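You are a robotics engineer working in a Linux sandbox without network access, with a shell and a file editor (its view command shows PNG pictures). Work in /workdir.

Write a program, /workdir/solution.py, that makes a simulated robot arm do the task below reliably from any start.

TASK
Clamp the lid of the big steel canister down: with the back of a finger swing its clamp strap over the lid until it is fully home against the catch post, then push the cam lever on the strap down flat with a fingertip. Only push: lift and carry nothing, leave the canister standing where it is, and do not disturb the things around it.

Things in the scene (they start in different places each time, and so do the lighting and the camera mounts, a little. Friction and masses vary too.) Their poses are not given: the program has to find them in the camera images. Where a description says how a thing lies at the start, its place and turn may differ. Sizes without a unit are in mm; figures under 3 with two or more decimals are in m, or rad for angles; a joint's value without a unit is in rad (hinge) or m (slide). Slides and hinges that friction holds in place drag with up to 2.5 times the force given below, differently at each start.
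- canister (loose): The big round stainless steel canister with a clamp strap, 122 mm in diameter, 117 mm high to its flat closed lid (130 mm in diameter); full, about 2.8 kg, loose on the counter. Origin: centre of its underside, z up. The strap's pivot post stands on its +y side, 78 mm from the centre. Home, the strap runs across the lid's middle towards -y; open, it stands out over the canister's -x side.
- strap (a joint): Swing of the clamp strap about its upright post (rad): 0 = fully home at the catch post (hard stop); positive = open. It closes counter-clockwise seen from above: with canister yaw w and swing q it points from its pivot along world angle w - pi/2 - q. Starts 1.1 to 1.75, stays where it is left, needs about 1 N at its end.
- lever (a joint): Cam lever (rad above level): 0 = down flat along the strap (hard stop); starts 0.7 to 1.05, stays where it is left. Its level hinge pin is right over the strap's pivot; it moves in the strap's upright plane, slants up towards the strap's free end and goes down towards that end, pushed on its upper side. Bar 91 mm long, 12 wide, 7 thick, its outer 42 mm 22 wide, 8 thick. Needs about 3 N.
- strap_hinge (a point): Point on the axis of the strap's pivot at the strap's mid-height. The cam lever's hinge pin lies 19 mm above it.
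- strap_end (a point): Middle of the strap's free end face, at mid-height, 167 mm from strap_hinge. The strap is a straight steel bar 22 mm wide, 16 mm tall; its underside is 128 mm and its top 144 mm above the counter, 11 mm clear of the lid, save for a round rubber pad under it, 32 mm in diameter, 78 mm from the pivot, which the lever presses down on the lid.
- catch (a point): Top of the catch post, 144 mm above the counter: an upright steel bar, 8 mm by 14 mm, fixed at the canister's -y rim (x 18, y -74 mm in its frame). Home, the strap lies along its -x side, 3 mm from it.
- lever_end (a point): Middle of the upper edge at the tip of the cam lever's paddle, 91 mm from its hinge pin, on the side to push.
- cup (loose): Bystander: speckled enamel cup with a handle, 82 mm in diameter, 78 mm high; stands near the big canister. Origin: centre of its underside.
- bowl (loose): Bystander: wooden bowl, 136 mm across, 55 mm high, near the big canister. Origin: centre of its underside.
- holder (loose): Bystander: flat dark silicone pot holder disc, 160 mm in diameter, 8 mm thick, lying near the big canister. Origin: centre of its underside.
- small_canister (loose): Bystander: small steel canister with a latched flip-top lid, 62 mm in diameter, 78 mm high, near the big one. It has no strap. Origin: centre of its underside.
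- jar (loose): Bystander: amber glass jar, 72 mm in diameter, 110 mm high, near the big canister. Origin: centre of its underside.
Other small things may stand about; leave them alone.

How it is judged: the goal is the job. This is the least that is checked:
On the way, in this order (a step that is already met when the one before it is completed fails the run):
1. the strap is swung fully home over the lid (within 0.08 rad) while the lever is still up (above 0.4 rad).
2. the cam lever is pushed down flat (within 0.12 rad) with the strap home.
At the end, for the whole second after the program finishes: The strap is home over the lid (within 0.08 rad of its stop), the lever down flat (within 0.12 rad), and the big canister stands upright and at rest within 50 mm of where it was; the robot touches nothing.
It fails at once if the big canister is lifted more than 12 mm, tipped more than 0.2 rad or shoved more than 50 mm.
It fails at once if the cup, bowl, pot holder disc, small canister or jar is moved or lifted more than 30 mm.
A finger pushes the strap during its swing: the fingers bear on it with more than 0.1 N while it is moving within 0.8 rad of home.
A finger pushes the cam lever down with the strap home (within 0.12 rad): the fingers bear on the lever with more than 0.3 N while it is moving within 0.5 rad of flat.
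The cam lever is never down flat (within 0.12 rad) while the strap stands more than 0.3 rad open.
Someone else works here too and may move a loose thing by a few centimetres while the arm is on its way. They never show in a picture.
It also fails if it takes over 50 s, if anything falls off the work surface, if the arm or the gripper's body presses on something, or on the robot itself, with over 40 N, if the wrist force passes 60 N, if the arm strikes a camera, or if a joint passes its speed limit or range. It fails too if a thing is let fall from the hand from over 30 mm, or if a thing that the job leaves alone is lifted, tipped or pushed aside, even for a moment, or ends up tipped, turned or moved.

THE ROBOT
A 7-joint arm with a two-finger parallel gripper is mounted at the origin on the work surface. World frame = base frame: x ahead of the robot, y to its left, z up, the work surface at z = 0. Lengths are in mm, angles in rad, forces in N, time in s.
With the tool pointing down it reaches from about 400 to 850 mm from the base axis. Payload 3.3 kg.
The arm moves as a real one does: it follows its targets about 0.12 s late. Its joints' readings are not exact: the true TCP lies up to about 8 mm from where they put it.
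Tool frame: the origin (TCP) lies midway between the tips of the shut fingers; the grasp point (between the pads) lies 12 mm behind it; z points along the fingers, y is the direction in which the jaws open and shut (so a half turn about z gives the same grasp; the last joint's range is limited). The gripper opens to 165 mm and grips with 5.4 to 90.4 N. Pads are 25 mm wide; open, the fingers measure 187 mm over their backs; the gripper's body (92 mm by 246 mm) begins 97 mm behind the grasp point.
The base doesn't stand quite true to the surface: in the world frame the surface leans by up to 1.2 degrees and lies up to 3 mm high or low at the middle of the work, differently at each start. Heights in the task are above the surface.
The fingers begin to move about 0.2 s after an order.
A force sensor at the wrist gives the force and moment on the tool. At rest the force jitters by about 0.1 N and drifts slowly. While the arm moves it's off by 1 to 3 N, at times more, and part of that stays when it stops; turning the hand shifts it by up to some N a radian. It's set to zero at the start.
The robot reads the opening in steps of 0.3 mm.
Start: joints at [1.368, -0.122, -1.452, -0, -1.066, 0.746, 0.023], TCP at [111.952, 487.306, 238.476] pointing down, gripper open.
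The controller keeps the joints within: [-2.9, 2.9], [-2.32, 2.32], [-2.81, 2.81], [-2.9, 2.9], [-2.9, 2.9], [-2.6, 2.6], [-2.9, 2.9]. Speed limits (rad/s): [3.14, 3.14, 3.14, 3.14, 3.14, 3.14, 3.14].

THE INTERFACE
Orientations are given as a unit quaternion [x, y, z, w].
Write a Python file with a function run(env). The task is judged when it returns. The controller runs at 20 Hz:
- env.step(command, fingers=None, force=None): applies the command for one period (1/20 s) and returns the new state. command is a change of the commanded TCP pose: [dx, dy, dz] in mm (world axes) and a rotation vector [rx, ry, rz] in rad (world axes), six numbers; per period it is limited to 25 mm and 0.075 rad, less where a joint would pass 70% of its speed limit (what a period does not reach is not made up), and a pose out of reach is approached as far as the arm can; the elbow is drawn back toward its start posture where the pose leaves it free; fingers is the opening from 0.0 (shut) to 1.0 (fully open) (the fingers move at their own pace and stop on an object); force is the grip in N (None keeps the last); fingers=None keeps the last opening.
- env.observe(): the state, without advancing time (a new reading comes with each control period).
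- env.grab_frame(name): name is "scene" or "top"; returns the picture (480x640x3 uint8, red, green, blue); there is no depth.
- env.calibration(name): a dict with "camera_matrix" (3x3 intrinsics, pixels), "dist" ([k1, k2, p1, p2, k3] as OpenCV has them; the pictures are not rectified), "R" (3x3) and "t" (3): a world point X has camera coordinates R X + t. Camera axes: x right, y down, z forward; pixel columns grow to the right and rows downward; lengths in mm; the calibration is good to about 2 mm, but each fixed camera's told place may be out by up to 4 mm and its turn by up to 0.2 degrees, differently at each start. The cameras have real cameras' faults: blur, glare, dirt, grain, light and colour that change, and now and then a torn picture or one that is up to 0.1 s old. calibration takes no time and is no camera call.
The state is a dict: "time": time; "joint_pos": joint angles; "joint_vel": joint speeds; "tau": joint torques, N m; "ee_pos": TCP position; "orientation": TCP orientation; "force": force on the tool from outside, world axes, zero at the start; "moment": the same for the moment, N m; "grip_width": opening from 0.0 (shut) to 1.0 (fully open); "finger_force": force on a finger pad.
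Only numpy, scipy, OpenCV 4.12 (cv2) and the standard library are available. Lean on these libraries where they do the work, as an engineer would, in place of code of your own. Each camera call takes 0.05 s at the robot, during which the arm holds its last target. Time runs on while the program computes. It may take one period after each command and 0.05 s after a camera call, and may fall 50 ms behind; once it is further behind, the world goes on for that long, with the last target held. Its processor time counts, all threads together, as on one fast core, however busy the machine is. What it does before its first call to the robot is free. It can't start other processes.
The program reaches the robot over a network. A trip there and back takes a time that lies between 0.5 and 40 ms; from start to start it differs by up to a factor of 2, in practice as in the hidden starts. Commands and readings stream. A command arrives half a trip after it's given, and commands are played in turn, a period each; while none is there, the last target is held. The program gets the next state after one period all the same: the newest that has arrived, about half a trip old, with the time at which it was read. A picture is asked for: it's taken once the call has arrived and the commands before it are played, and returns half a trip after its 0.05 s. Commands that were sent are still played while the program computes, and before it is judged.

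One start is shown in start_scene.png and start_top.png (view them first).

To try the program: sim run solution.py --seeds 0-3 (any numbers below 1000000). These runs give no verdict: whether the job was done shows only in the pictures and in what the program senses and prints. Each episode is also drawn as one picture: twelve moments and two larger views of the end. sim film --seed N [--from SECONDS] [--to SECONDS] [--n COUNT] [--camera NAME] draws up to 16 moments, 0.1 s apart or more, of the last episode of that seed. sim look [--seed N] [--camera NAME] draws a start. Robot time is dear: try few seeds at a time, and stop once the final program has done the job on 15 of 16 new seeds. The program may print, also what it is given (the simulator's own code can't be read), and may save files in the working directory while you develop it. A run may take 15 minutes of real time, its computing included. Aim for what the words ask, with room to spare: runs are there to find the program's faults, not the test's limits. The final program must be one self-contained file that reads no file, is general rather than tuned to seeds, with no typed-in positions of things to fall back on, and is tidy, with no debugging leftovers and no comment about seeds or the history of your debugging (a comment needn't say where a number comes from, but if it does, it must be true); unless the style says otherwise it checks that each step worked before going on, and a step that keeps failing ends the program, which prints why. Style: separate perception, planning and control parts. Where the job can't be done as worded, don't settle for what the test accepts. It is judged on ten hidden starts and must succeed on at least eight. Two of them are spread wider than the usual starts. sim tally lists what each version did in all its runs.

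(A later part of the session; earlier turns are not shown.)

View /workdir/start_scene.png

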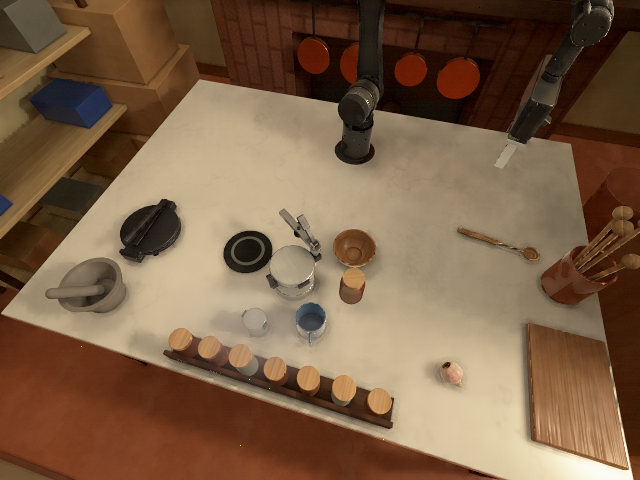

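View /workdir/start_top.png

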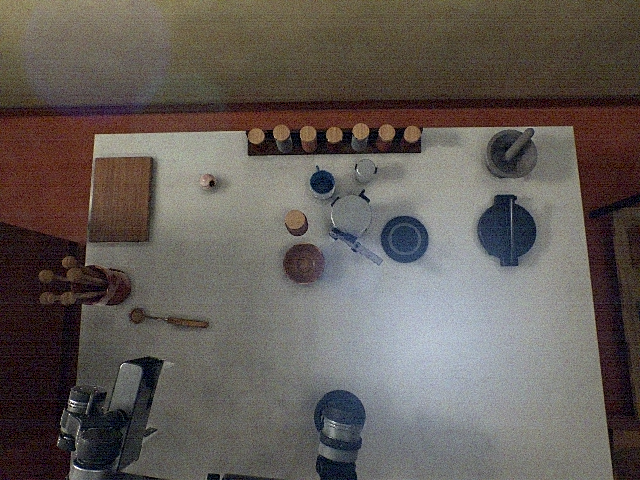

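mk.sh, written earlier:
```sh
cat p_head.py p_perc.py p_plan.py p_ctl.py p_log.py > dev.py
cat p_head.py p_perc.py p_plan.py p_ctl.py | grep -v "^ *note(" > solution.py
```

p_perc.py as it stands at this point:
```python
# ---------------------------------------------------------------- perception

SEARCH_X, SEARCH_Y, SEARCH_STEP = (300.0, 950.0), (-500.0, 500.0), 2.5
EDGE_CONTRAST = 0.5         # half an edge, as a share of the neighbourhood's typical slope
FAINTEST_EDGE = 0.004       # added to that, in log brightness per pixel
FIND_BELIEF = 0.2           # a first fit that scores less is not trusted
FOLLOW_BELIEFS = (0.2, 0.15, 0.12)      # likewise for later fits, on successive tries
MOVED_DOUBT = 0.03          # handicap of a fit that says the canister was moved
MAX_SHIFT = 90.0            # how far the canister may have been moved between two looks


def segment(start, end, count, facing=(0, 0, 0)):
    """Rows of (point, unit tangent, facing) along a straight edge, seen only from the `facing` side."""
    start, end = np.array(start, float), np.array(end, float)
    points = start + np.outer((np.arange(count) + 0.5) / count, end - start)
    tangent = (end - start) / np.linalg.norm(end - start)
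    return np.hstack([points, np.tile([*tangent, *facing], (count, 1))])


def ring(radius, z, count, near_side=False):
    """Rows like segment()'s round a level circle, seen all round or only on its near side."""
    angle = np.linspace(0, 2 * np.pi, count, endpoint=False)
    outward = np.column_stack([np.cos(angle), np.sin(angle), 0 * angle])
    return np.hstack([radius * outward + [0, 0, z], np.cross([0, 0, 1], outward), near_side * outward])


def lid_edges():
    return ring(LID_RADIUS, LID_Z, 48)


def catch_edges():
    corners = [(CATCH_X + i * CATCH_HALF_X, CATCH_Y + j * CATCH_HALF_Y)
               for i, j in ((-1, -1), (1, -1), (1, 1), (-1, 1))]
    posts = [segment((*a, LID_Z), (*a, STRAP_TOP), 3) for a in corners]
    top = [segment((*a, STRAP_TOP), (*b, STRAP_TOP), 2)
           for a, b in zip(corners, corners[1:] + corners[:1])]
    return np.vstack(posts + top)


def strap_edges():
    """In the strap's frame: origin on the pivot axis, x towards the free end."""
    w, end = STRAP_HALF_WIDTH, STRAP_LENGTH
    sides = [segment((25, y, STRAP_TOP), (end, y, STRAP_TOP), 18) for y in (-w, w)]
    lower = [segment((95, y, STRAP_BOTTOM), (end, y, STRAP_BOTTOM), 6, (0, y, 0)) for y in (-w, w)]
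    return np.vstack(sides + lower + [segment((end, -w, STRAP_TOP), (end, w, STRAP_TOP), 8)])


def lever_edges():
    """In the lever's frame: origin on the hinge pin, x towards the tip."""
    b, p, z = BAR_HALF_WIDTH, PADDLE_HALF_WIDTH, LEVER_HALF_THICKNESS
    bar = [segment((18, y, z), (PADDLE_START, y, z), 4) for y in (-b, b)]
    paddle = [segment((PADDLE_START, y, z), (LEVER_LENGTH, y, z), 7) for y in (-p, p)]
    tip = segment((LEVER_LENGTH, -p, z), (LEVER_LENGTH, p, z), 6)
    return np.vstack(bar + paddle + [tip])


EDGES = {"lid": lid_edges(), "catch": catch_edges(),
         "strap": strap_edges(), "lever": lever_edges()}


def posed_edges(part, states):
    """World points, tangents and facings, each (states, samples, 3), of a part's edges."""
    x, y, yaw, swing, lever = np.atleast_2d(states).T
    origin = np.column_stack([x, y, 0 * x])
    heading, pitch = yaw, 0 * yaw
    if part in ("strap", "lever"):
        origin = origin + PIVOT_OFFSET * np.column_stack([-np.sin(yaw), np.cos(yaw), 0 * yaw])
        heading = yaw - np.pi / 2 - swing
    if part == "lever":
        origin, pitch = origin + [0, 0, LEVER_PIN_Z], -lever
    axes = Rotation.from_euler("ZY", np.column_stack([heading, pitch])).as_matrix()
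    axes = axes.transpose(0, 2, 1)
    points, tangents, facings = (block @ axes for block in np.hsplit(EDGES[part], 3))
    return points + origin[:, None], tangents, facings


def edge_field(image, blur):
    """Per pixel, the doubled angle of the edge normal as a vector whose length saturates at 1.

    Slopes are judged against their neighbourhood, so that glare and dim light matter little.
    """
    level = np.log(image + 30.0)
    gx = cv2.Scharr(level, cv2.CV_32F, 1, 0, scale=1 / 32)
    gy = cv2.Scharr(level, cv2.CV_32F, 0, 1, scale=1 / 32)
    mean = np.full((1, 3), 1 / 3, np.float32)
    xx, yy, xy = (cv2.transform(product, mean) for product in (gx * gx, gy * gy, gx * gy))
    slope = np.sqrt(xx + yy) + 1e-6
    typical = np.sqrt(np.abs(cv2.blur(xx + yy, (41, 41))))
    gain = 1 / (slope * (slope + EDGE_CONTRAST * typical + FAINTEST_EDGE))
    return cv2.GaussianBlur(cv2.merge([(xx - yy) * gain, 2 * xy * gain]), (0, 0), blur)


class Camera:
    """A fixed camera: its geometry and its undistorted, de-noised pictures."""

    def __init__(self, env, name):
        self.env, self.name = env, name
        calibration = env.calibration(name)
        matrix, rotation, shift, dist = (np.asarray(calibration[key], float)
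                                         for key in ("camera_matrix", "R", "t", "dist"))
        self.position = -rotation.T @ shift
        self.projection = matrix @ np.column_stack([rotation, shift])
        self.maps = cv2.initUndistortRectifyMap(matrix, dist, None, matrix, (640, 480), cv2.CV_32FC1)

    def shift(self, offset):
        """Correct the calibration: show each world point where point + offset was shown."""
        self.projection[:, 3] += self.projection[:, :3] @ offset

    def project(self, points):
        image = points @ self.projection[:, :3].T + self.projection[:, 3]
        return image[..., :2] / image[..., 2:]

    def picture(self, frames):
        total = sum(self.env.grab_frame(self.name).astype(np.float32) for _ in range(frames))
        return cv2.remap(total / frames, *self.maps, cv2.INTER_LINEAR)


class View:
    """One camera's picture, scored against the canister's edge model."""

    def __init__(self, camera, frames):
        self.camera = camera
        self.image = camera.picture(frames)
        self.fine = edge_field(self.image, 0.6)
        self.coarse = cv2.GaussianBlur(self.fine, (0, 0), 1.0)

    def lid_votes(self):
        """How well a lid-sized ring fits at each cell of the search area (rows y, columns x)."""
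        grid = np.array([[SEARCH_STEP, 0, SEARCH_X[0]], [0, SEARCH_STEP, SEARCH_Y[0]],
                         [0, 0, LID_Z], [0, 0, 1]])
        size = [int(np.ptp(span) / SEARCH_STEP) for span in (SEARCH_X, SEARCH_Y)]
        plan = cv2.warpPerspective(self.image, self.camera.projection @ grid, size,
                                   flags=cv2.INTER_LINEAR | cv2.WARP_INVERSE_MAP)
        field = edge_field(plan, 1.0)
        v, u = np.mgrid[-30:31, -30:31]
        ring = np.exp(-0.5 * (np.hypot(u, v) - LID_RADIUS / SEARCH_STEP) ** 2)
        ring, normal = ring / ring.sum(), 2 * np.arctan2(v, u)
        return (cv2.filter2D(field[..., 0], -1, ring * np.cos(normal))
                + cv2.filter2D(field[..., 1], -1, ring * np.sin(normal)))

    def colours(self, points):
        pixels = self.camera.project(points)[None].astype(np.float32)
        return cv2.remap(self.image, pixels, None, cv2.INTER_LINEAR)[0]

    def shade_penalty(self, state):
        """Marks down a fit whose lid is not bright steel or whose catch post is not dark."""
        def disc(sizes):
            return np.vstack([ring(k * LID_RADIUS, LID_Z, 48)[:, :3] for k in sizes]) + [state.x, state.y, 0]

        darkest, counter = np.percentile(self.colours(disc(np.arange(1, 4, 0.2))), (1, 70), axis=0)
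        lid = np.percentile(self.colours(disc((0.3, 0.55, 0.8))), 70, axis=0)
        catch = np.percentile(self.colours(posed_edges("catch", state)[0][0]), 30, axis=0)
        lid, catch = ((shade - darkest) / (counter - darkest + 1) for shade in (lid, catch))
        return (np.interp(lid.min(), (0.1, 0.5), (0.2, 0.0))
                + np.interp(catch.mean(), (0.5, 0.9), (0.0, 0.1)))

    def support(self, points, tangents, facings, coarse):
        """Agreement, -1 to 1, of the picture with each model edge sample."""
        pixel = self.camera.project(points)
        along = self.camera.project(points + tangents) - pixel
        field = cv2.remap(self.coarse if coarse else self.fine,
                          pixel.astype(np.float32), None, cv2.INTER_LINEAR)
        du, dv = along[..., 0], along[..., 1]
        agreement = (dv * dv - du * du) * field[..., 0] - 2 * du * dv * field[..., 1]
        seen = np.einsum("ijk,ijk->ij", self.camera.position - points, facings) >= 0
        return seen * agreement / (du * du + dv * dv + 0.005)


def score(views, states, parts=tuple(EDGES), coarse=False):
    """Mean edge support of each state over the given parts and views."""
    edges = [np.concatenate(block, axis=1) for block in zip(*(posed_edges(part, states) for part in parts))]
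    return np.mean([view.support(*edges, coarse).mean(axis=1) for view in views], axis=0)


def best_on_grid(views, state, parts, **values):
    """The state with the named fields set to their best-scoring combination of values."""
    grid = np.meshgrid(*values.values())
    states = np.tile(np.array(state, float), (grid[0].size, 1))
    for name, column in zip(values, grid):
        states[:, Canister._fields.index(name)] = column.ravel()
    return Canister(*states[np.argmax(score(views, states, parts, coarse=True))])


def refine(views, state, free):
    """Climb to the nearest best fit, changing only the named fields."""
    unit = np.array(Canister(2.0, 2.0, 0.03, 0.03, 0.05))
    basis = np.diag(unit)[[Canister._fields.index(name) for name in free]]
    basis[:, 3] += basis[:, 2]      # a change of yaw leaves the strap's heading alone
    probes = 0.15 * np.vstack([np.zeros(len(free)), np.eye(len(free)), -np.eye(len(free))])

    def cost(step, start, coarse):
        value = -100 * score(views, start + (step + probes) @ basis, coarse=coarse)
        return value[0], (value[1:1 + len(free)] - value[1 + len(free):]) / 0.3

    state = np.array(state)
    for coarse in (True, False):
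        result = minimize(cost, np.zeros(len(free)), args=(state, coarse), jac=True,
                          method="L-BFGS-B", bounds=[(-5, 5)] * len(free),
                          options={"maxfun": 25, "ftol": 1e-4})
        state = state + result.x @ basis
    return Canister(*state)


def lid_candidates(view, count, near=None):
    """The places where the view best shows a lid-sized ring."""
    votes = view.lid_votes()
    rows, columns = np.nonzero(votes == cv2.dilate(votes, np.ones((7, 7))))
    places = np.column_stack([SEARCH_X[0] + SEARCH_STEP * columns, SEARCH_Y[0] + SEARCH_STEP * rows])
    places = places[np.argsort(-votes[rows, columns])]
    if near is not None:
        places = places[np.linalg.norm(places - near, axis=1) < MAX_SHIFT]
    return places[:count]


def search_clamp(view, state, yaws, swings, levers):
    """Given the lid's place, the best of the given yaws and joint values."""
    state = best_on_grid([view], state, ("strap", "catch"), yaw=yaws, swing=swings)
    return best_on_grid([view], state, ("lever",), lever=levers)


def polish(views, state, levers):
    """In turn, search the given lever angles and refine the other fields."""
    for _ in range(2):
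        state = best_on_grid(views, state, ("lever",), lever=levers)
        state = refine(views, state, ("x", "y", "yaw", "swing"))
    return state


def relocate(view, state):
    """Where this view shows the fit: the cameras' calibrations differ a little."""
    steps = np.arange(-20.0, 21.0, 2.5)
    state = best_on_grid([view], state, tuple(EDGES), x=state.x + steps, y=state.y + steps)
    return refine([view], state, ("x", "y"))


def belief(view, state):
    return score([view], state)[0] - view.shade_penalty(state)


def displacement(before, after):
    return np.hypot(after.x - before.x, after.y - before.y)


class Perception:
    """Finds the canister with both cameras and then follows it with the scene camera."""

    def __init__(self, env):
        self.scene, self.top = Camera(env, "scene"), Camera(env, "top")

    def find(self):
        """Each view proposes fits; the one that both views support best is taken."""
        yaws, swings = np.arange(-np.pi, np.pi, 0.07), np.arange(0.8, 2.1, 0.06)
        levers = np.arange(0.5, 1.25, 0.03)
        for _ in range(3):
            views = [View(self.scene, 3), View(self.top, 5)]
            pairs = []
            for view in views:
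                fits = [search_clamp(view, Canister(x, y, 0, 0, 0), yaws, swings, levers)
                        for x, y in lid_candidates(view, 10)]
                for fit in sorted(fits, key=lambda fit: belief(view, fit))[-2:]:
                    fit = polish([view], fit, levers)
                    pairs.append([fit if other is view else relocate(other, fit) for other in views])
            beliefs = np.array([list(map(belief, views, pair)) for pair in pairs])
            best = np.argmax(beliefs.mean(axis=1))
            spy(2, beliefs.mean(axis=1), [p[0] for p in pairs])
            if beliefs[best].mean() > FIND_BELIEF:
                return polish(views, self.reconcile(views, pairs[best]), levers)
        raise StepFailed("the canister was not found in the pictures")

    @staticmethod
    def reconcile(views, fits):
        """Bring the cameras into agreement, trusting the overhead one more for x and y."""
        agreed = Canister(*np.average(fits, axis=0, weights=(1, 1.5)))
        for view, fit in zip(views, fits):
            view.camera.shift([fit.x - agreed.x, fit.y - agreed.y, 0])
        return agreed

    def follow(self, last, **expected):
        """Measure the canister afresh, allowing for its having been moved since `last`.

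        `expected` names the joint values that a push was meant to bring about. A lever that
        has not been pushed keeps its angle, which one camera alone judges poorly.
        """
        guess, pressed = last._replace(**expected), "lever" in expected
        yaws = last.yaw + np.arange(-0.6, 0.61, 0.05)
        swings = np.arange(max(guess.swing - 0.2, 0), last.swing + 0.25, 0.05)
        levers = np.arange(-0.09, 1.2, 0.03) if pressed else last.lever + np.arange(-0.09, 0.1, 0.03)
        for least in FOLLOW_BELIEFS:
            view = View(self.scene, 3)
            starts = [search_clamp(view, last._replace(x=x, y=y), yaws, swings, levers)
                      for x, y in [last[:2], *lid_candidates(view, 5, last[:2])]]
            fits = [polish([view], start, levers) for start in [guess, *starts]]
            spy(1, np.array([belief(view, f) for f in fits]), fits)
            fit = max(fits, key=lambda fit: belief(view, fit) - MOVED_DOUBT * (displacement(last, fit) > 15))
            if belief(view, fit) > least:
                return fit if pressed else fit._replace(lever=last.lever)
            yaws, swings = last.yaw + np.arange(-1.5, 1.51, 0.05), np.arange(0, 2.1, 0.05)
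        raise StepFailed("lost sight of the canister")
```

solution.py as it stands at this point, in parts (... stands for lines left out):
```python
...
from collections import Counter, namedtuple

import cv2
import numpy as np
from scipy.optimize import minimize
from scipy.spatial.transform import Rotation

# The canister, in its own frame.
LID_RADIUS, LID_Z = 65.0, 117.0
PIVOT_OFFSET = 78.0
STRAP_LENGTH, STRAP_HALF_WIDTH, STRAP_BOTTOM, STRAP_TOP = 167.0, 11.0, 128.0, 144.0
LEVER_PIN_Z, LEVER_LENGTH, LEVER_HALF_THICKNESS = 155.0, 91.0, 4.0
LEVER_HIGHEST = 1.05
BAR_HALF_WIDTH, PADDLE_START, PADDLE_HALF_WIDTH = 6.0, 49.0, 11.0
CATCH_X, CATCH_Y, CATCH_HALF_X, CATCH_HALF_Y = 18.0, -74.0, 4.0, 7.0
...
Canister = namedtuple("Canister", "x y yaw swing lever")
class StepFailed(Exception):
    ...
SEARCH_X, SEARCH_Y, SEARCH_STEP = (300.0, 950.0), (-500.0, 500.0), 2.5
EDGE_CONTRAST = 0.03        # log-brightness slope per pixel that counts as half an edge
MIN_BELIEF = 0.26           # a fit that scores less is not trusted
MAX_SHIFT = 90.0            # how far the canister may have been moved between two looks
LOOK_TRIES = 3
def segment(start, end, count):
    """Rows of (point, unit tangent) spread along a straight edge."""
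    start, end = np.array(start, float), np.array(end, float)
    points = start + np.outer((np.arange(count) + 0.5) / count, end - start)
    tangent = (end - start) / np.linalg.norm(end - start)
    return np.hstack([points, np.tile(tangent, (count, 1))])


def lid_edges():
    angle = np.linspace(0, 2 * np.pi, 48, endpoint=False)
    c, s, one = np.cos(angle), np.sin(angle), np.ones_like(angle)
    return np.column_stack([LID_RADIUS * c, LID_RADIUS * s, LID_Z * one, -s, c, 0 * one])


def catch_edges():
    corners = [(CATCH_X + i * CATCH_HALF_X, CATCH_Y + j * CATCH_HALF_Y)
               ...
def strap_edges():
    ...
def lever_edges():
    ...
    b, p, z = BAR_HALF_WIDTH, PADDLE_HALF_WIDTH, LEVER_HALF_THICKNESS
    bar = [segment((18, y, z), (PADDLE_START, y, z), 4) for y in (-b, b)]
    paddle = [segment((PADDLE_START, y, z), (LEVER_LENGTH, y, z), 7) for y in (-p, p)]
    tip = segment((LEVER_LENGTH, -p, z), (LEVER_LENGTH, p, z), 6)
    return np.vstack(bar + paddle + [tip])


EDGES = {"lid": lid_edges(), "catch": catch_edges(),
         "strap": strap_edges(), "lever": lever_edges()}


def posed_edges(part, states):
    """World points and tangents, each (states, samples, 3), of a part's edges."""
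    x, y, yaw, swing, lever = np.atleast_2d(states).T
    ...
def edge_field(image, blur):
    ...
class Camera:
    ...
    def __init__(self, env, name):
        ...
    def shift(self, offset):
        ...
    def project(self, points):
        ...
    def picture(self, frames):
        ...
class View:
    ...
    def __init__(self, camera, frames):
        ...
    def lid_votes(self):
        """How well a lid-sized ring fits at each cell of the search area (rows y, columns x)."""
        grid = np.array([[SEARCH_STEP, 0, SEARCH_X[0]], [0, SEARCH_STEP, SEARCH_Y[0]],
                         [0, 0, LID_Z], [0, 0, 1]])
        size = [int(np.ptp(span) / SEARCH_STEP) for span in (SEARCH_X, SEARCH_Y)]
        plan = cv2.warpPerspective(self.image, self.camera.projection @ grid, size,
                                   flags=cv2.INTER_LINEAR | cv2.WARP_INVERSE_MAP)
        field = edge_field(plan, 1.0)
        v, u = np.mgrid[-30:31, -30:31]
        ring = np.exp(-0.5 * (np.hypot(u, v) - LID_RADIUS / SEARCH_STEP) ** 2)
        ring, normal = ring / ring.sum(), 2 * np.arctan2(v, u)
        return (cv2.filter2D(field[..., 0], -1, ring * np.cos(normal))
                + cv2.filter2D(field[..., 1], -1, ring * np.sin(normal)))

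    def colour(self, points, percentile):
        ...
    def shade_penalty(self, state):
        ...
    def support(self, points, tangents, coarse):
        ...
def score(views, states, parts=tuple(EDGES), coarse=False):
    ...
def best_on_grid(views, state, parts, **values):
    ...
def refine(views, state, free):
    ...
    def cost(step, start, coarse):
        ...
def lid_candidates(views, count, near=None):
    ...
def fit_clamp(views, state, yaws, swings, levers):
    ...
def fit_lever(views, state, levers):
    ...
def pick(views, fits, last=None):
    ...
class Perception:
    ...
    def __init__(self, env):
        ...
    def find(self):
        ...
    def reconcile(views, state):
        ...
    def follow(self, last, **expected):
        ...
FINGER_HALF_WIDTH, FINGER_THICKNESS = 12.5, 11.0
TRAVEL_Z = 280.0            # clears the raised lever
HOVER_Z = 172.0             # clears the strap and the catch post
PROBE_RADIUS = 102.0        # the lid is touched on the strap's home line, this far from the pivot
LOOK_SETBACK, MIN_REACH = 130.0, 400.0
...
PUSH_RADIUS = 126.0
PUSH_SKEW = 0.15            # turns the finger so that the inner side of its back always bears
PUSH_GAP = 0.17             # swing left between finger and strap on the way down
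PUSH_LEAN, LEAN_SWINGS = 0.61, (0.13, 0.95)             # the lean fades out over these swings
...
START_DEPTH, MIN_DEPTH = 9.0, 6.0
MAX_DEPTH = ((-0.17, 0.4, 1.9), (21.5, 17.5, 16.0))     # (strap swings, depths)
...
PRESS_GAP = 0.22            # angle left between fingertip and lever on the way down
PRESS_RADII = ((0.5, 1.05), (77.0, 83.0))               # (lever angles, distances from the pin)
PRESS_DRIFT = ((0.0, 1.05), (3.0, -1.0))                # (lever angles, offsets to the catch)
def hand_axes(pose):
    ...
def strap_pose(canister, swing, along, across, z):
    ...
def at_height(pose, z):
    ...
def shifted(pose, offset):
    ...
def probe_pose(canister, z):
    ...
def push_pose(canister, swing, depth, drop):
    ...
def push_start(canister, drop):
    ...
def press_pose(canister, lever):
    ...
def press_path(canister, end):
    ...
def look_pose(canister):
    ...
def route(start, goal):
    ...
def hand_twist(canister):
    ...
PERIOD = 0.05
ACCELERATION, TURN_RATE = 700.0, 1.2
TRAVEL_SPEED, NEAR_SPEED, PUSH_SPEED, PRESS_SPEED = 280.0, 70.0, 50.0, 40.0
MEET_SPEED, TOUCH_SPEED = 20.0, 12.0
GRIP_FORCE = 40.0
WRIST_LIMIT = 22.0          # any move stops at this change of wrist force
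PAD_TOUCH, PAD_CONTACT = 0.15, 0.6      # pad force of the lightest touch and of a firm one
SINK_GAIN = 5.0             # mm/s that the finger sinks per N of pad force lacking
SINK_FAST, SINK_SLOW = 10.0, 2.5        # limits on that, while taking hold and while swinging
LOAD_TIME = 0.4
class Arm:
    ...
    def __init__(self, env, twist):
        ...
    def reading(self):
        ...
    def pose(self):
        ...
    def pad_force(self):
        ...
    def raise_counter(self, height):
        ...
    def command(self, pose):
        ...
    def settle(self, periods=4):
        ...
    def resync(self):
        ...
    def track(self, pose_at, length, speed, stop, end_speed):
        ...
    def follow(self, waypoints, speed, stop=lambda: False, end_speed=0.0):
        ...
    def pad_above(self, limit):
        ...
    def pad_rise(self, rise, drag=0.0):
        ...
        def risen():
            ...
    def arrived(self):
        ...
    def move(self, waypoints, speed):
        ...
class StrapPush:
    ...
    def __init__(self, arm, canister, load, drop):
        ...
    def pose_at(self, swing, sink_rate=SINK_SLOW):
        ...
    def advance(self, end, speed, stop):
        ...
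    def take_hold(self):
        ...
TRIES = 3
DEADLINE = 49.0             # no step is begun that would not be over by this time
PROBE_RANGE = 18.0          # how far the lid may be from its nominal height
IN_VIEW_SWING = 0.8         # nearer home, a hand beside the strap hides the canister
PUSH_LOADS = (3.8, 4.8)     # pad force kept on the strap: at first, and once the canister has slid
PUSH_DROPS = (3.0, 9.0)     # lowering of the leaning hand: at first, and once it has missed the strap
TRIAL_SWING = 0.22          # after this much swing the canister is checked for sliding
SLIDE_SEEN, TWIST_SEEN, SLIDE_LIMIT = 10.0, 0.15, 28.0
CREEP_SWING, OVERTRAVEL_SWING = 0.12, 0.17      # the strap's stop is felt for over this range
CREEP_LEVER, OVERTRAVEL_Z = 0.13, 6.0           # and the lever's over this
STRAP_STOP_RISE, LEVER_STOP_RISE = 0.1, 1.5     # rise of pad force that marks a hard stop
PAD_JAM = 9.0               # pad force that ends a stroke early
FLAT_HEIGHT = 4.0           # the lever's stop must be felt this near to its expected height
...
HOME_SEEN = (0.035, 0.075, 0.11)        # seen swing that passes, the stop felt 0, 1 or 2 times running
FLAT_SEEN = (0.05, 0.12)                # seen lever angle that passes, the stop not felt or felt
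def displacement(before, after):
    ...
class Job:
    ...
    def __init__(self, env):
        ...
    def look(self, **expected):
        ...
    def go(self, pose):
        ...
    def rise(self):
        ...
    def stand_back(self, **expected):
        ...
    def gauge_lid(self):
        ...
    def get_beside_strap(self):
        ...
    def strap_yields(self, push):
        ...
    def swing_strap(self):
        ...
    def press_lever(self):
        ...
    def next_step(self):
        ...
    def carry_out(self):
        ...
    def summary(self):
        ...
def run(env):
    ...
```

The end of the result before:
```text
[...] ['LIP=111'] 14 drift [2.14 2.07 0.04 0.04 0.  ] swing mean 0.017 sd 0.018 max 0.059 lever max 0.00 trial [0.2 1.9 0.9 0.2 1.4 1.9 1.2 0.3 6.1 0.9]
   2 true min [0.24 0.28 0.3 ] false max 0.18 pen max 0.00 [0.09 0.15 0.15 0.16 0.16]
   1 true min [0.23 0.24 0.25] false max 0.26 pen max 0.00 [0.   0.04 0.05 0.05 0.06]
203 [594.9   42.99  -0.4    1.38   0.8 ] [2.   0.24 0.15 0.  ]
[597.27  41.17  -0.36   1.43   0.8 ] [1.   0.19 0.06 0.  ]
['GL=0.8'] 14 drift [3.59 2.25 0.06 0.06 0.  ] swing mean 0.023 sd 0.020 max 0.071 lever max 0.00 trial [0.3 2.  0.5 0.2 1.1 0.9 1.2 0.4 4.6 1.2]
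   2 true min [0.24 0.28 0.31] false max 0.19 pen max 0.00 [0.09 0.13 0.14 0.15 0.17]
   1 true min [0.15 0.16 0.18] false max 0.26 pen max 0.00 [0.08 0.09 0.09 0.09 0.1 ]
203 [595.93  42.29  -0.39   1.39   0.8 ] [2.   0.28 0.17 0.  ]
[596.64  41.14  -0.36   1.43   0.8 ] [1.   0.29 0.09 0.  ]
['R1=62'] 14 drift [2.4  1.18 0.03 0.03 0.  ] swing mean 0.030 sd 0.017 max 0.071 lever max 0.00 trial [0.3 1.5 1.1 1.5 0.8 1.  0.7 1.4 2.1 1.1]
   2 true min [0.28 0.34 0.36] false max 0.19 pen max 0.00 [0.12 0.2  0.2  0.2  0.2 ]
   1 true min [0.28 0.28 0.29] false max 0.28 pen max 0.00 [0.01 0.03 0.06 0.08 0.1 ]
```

```bash
cd /workdir; export OMP_NUM_THREADS=1; (python3 ev.py R1=62.5 BASE=1 >e1 & python3 ev.py R1=62.5 BASE=1 LIP=111 >e2 & python3 ev.py R1=62.5 BASE=1 GL=0.8 >e3 & python3 ev.py R1=62.5 BASE=1 GL=0.6 LIP=111 >e4; wait); cat e1 e2 e3 e4
```

```text
203 [595.63  41.95  -0.38   1.4    0.8 ] [2.   0.26 0.14 0.  ]
[596.21  40.73  -0.36   1.44   0.8 ] [1.   0.27 0.08 0.  ]
['R1=62.5', 'BASE=1'] 14 drift [2.09 1.53 0.03 0.03 0.  ] swing mean 0.026 sd 0.016 max 0.058 lever max 0.00 trial [0.3 2.3 1.3 0.3 0.7 0.4 0.1 1.2 2.3 0.8]
   2 true min [0.26 0.32 0.33] false max 0.17 pen max 0.00 [0.12 0.19 0.19 0.19 0.21]
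   1 true min [0.27 0.27 0.27] false max 0.25 pen max 0.00 [0.03 0.05 0.08 0.1  0.1 ]
203 [594.78  42.26  -0.4    1.39   0.8 ] [2.   0.23 0.13 0.  ]
[596.33  41.11  -0.36   1.44   0.8 ] [1.   0.23 0.05 0.  ]
['R1=62.5', 'BASE=1', 'LIP=111'] 14 drift [1.91 1.64 0.05 0.05 0.  ] swing mean 0.016 sd 0.014 max 0.055 lever max 0.00 trial [0.4 1.5 0.9 0.1 0.7 0.8 0.6 0.5 2.5 0.6]
   2 true min [0.23 0.29 0.3 ] false max 0.18 pen max 0.00 [0.1  0.15 0.17 0.17 0.18]
   1 true min [0.23 0.24 0.24] false max 0.24 pen max 0.00 [0.02 0.04 0.07 0.07 0.09]
203 [595.68  42.03  -0.39   1.4    0.8 ] [2.   0.22 0.12 0.  ]
[596.53  41.14  -0.36   1.43   0.8 ] [1.   0.18 0.06 0.  ]
['R1=62.5', 'BASE=1', 'GL=0.8'] 14 drift [2.49 1.54 0.04 0.03 0.  ] swing mean 0.024 sd 0.019 max 0.068 lever max 0.00 trial [0.4 0.8 1.3 2.3 0.7 0.4 0.4 1.5 1.  1.2]
   2 true min [0.22 0.28 0.3 ] false max 0.15 pen max 0.00 [0.1  0.16 0.17 0.17 0.18]
   1 true min [0.15 0.16 0.16] false max 0.16 pen max 0.00 [0.08 0.11 0.12 0.12 0.12]
203 [594.61  42.36  -0.4    1.38   0.8 ] [2.   0.22 0.12 0.  ]
[595.84  41.24  -0.38   1.41   0.8 ] [1.   0.21 0.03 0.  ]
['R1=62.5', 'BASE=1', 'GL=0.6', 'LIP=111'] 14 drift [1.83 1.51 0.05 0.05 0.  ] swing mean 0.015 sd 0.017 max 0.055 lever max 0.00 trial [0.3 1.5 0.8 0.5 0.4 0.7 0.5 0.5 1.3 0.5]
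   2 true min [0.22 0.27 0.29] false max 0.14 pen max 0.00 [0.1  0.15 0.16 0.17 0.17]
   1 true min [0.18 0.19 0.21] false max 0.21 pen max 0.00 [0.05 0.11 0.12 0.12 0.12]
```

```bash
cd /workdir; python3 - <<'E'
s=open('p_perc.py').read()
s=s.replace('''def lid_edges():
    return ring(LID_RADIUS, LID_Z, 48)
''','''def body_edges():
    """The lid's flat top, the lip below its rounded edge, and the canister's foot."""
    return np.vstack([ring(LID_RADIUS - 2.5, LID_Z, 48), ring(LID_RADIUS, LID_Z - 6.0, 36, True),
                      ring(BODY_RADIUS, 2.0, 24, True)])
''').replace('{"lid": lid_edges()','{"body": body_edges()')
s=s.replace("FIND_BELIEF = 0.2  ","FIND_BELIEF = 0.17 ").replace("(0.2, 0.15, 0.12)","(0.17, 0.13, 0.1)")
s=s.replace('''        ring = np.exp(-0.5 * (np.hypot(u, v) - LID_RADIUS / SEARCH_STEP) ** 2)
        ring, normal = ring / ring.sum(), 2''','''        rim = np.exp(-0.5 * (np.hypot(u, v) - LID_RADIUS / SEARCH_STEP) ** 2)
        rim, normal = rim / rim.sum(), 2''').replace("-1, ring * np","-1, rim * np")
open('p_perc.py','w').write(s)
s=open('p_head.py').read()
s=s.replace("LID_RADIUS, LID_Z = 65.0, 117.0","BODY_RADIUS, LID_RADIUS, LID_Z = 61.0, 65.0, 117.0")
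open('p_head.py','w').write(s)
E
sh mk.sh; grep -n -e 'spy' -e 'note(' -e '"lid"' solution.py; sim run solution.py --seeds 203,102,300-305 | tee fin3.txt | grep -v -e printed -e drawn
```

```text
seed 203: ran (33.16 s, 2.53 s of it while the program computed)
  peaks (forces smoothed over 0.04 s; joint_speed as a share of its limit): {'wrist_N': 10.88, 'joint_speed': 0.39}
    Done: strap seen at 0.02 rad (stop felt: True), lever at -0.06 rad (stop felt: True), canister 2 mm and 0.06 rad from where it was first seen.
seed 102: ran (34.17 s, 2.19 s of it while the program computed)
  peaks (forces smoothed over 0.04 s; joint_speed as a share of its limit): {'wrist_N': 10.35, 'joint_speed': 0.42}
    Done: strap seen at 0.00 rad (stop felt: True), lever at -0.06 rad (stop felt: True), canister 2 mm and 0.03 rad from where it was first seen.
seed 300: ran (33.93 s, 2.18 s of it while the program computed)
  peaks (forces smoothed over 0.04 s; joint_speed as a share of its limit): {'wrist_N': 10.73, 'joint_speed': 0.67}
    Done: strap seen at 0.01 rad (stop felt: True), lever at -0.03 rad (stop felt: True), canister 1 mm and 0.12 rad from where it was first seen.
seed 301: ran (32.94 s, 2.35 s of it while the program computed)
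  peaks (forces smoothed over 0.04 s; joint_speed as a share of its limit): {'wrist_N': 9.76, 'joint_speed': 0.35}
    Done: strap seen at 0.06 rad (stop felt: True), lever at -0.09 rad (stop felt: True), canister 1 mm and 0.15 rad from where it was first seen.
seed 302: ran (33.36 s, 2.53 s of it while the program computed)
  peaks (forces smoothed over 0.04 s; joint_speed as a share of its limit): {'wrist_N': 10.64, 'joint_speed': 0.4}
    Done: strap seen at 0.02 rad (stop felt: True), lever at -0.09 rad (stop felt: True), canister 1 mm and 0.04 rad from where it was first seen.
seed 303: ran (32.85 s, 2.01 s of it while the program computed)
  peaks (forces smoothed over 0.04 s; joint_speed as a share of its limit): {'wrist_N': 10.95, 'joint_speed': 0.4}
    Done: strap seen at 0.01 rad (stop felt: True), lever at -0.09 rad (stop felt: True), canister 1 mm and 0.01 rad from where it was first seen.
seed 304: ran (33.33 s, 2.15 s of it while the program computed)
  peaks (forces smoothed over 0.04 s; joint_speed as a share of its limit): {'wrist_N': 8.39, 'joint_speed': 0.4}
    Done: strap seen at 0.01 rad (stop felt: True), lever at -0.06 rad (stop felt: True), canister 1 mm and 0.03 rad from where it was first seen.
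seed 305: ran (32.32 s, 2.29 s of it while the program computed)
  peaks (forces smoothed over 0.04 s; joint_speed as a share of its limit): {'wrist_N': 10.02, 'joint_speed': 0.39}
    Done: strap seen at 0.03 rad (stop felt: True), lever at -0.09 rad (stop felt: True), canister 2 mm and 0.07 rad from where it was first seen.
8 run
```

```bash
cd /workdir; sim run solution.py --seeds 306-315 | tee fin4.txt | grep -v -e printed -e drawn; python3 - <<'E'
import re,cv2,numpy as np
fs=[m for a in('fin3.txt','fin4.txt') for m in re.findall(r'/workdir/pics/film_\d+_3\d\d.png',open(a).read())]
T=[]
for f in sorted(fs,key=lambda f:f[-7:]):
    im=cv2.imread(f);a=cv2.resize(im[:225,:300],(600,450),interpolation=cv2.INTER_CUBIC)[170:345,190:430];b=im[675:,600:][170:345,190:430]
    t=cv2.resize(np.hstack([a,b]),None,fx=1.4,fy=1.4,interpolation=cv2.INTER_CUBIC);cv2.putText(t,f[-7:-4],(5,20),0,.7,(0,0,255),2);T.append(t)
T+=[T[0]*0]*2
cv2.imwrite('z.png',np.vstack([np.hstack(T[i:i+3]) for i in range(0,18,3)]))
E
```

View /workdir/z.png

```text
seed 306: ran (33.84 s, 2.08 s of it while the program computed)
  peaks (forces smoothed over 0.04 s; joint_speed as a share of its limit): {'wrist_N': 10.64, 'joint_speed': 0.4}
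    Done: strap seen at 0.03 rad (stop felt: True), lever at -0.09 rad (stop felt: True), canister 1 mm and 0.05 rad from where it was first seen.
seed 307: ran (31.97 s, 2.18 s of it while the program computed)
  peaks (forces smoothed over 0.04 s; joint_speed as a share of its limit): {'wrist_N': 9.93, 'joint_speed': 0.37}
    Done: strap seen at 0.01 rad (stop felt: True), lever at -0.09 rad (stop felt: True), canister 2 mm and 0.01 rad from where it was first seen.
seed 308: ran (34.34 s, 2.72 s of it while the program computed)
  peaks (forces smoothed over 0.04 s; joint_speed as a share of its limit): {'wrist_N': 10.53, 'joint_speed': 0.42}
    Done: strap seen at 0.02 rad (stop felt: True), lever at -0.06 rad (stop felt: True), canister 1 mm and 0.04 rad from where it was first seen.
seed 309: ran (32.52 s, 1.99 s of it while the program computed)
  peaks (forces smoothed over 0.04 s; joint_speed as a share of its limit): {'wrist_N': 9.59, 'joint_speed': 0.37}
    Done: strap seen at 0.01 rad (stop felt: True), lever at -0.06 rad (stop felt: True), canister 1 mm and 0.03 rad from where it was first seen.
seed 310: ran (32.69 s, 2.17 s of it while the program computed)
  peaks (forces smoothed over 0.04 s; joint_speed as a share of its limit): {'wrist_N': 11.24, 'joint_speed': 0.39}
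    Done: strap seen at 0.01 rad (stop felt: True), lever at -0.09 rad (stop felt: True), canister 0 mm and 0.04 rad from where it was first seen.
seed 311: ran (31.9 s, 1.97 s of it while the program computed)
  peaks (forces smoothed over 0.04 s; joint_speed as a share of its limit): {'wrist_N': 10.32, 'joint_speed': 0.39}
    Done: strap seen at 0.03 rad (stop felt: True), lever at -0.09 rad (stop felt: True), canister 1 mm and 0.03 rad from where it was first seen.
seed 312: ran (40.28 s, 2.38 s of it while the program computed)
  peaks (forces smoothed over 0.04 s; joint_speed as a share of its limit): {'wrist_N': 10.52, 'joint_speed': 0.65}
    Done: strap seen at 0.02 rad (stop felt: True), lever at -0.06 rad (stop felt: True), canister 9 mm and 0.33 rad from where it was first seen.
seed 313: ran (33.23 s, 2.39 s of it while the program computed)
  peaks (forces smoothed over 0.04 s; joint_speed as a share of its limit): {'wrist_N': 11.84, 'joint_speed': 0.4}
    Done: strap seen at 0.03 rad (stop felt: True), lever at -0.06 rad (stop felt: True), canister 1 mm and -0.00 rad from where it was first seen.
seed 314: ran (31.77 s, 2.12 s of it while the program computed)
  peaks (forces smoothed over 0.04 s; joint_speed as a share of its limit): {'wrist_N': 10.04, 'joint_speed': 0.37}
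    Done: strap seen at 0.01 rad (stop felt: True), lever at -0.06 rad (stop felt: True), canister 1 mm and 0.05 rad from where it was first seen.
seed 315: ran (48.68 s, 2.86 s of it while the program computed)
  peaks (forces smoothed over 0.04 s; joint_speed as a share of its limit): {'wrist_N': 10.64, 'joint_speed': 0.39}
    Stopped: the lever is not down flat after 3 tries.
10 run
```

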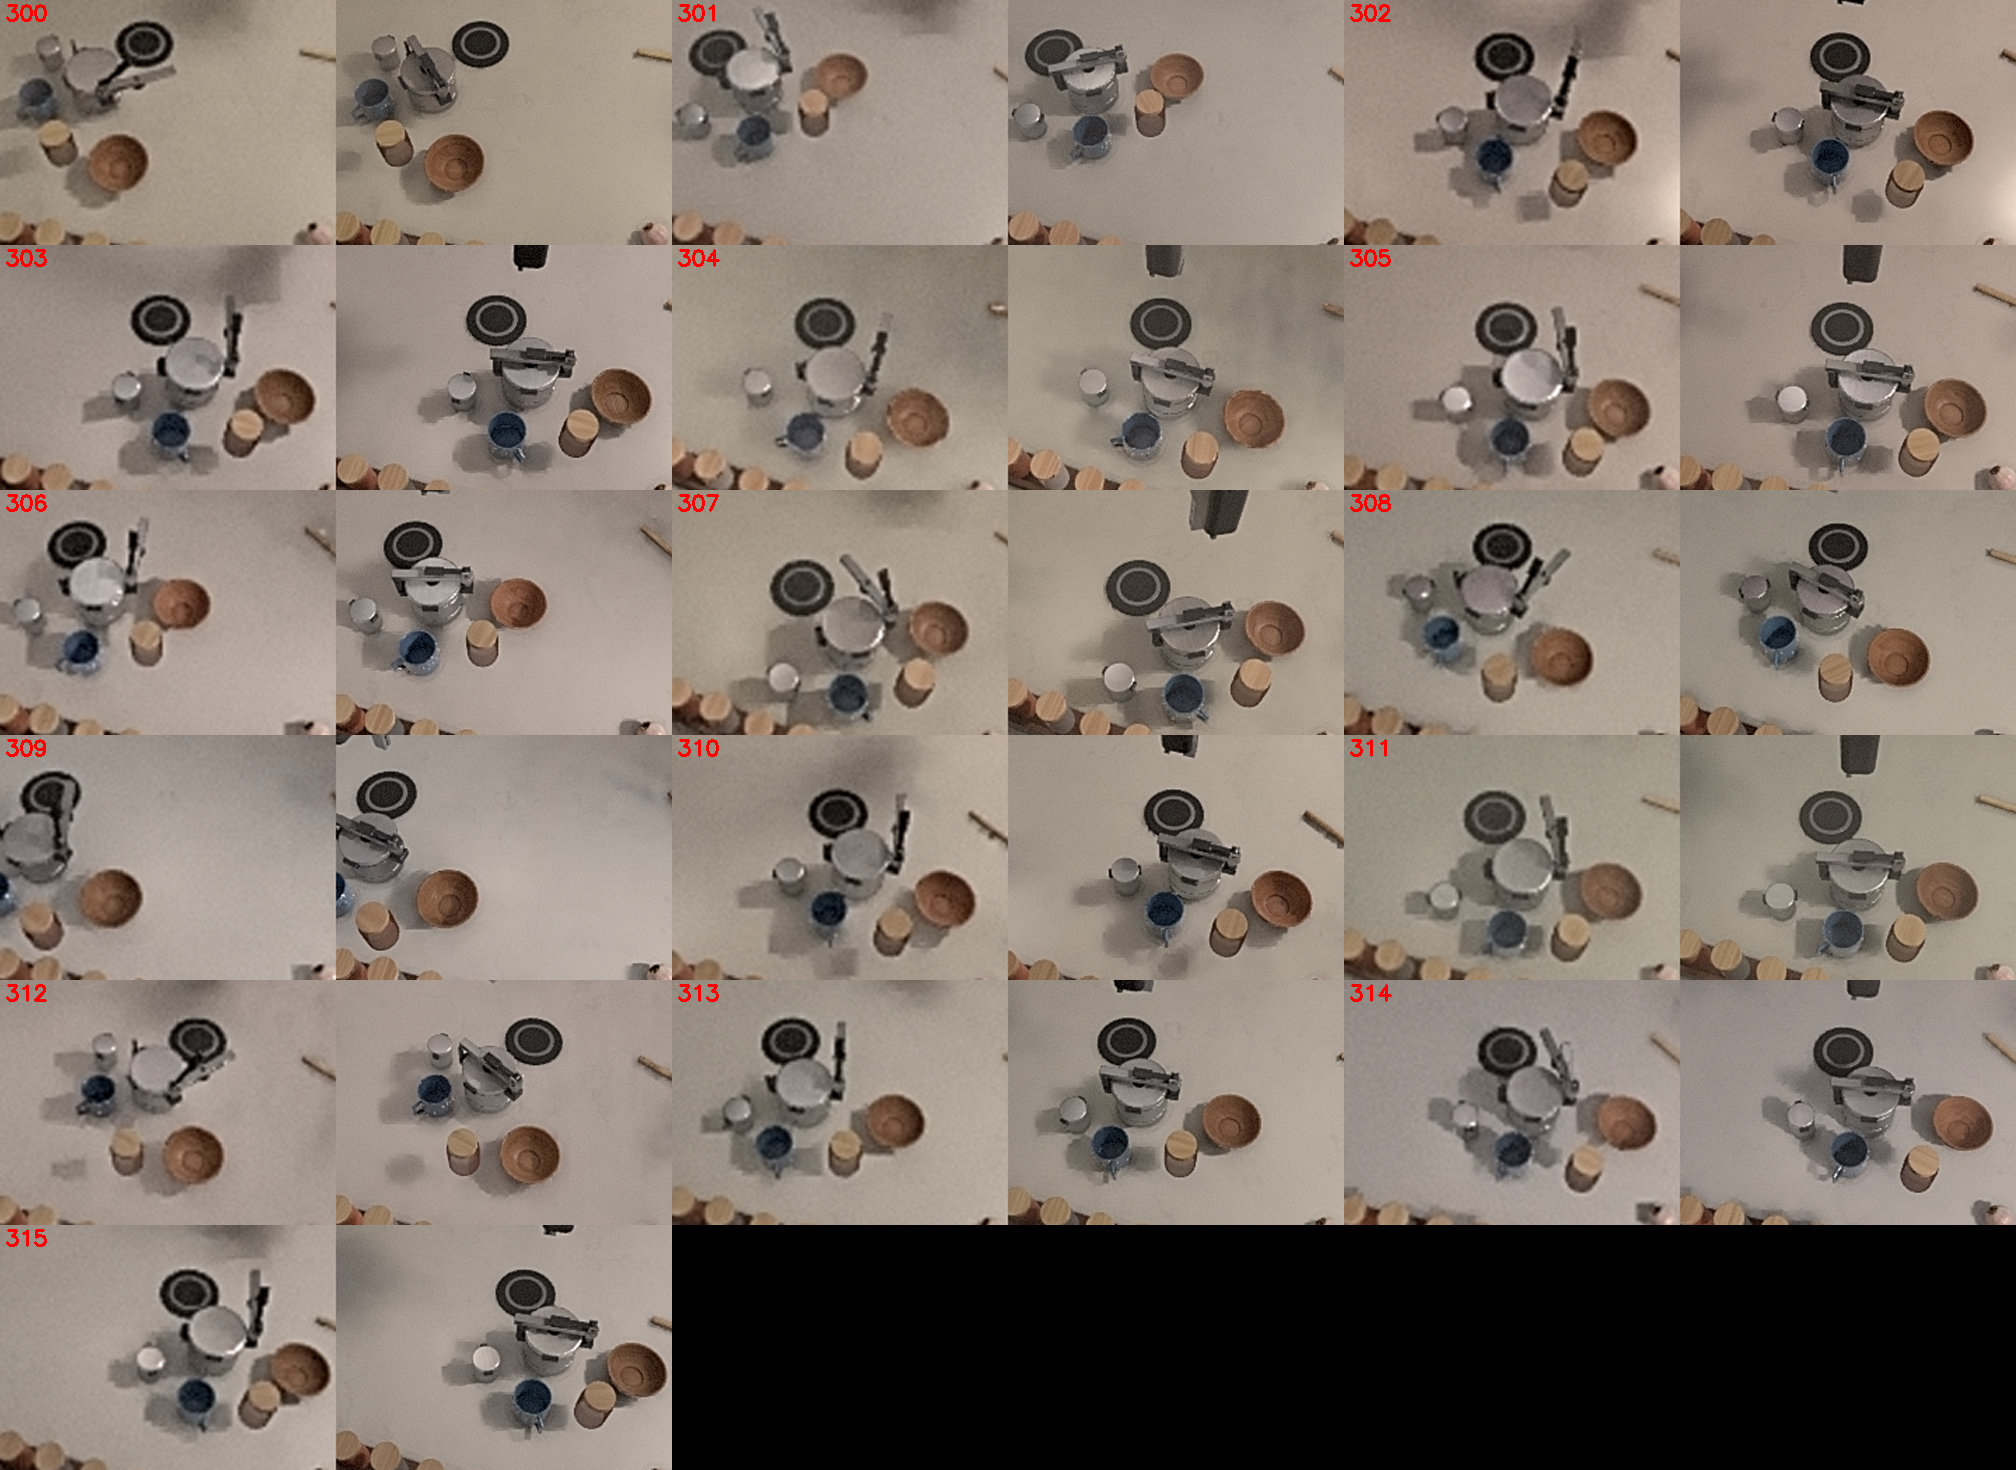

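```bash
cd /workdir; sim film --seed 315 --from 30.5 --to 48.6 --n 2; sim film --seed 312 --from 13 --to 26 --n 12; sim tally; python3 - <<'E'
import glob,cv2,numpy as np
T=[]
for s in(315,311,303):
    im=cv2.imread(sorted(glob.glob('pics/film_*_%d.png'%s))[-1])[675:,600:]
    c={315:(345,243),311:(318,260),303:(330,252)}[s]
    T.append(cv2.resize(im[c[1]-40:c[1]+40,c[0]-45:c[0]+45],None,fx=7,fy=7,interpolation=cv2.INTER_CUBIC))
cv2.imwrite('z.png',np.hstack(T))
E
ls pics/part*; grep -c . solution.py; awk 'length>110' solution.py
```

View /workdir/z.png

```text
picture: /workdir/pics/part_2_315.png
picture: /workdir/pics/part_3_312.png
versions 1-6: 28 runs
version 7, dev_b.py: 1 runs, on seeds 21; peak wrist force 10 N, highest fall 0 mm, largest shift of a thing to be left alone 0 mm
version 8, dev_c.py: 1 runs, on seeds 21; peak wrist force 2 N, highest fall 0 mm, largest shift of a thing to be left alone 0 mm
version 9, solution.py: 8 runs, on seeds 100-107; peak wrist force 9 N, highest fall 0 mm, largest shift of a thing to be left alone 80 mm
version 10, dev.py: 1 runs, on seeds 102; peak wrist force 9 N, highest fall 0 mm, largest shift of a thing to be left alone 80 mm
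version 11, dev.py: 2 runs, on seeds 2,102; peak wrist force 12 N, highest fall 0 mm, largest shift of a thing to be left alone 13 mm
version 12, dev.py: 4 runs, on seeds 0-1,7,102; peak wrist force 14 N, highest fall 0 mm, largest shift of a thing to be left alone 4 mm
version 13, dev.py: 4 runs, on seeds 8,10,102-103; peak wrist force 10 N, highest fall 0 mm, largest shift of a thing to be left alone 2 mm
version 14, dev.py: 3 runs, on seeds 1,102-103; peak wrist force 13 N, highest fall 0 mm, largest shift of a thing to be left alone 2 mm
version 15, dev_a.py: 1 runs, on seeds 0; peak wrist force 10 N, highest fall 0 mm, largest shift of a thing to be left alone 0 mm
version 16, solution.py: 8 runs, on seeds 200-207; peak wrist force 11 N, highest fall 0 mm, largest shift of a thing to be left alone 0 mm
version 17, dev.py: 2 runs, on seeds 200,203; peak wrist force 11 N, highest fall 0 mm, largest shift of a thing to be left alone 0 mm
version 18, solution.py as it stands: 18 runs, on seeds 102,203,300-315; peak wrist force 12 N, highest fall 0 mm, largest shift of a thing to be left alone 6 mm
pics/part_0_102.png
pics/part_1_103.png
pics/part_2_315.png
pics/part_3_312.png
600
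```

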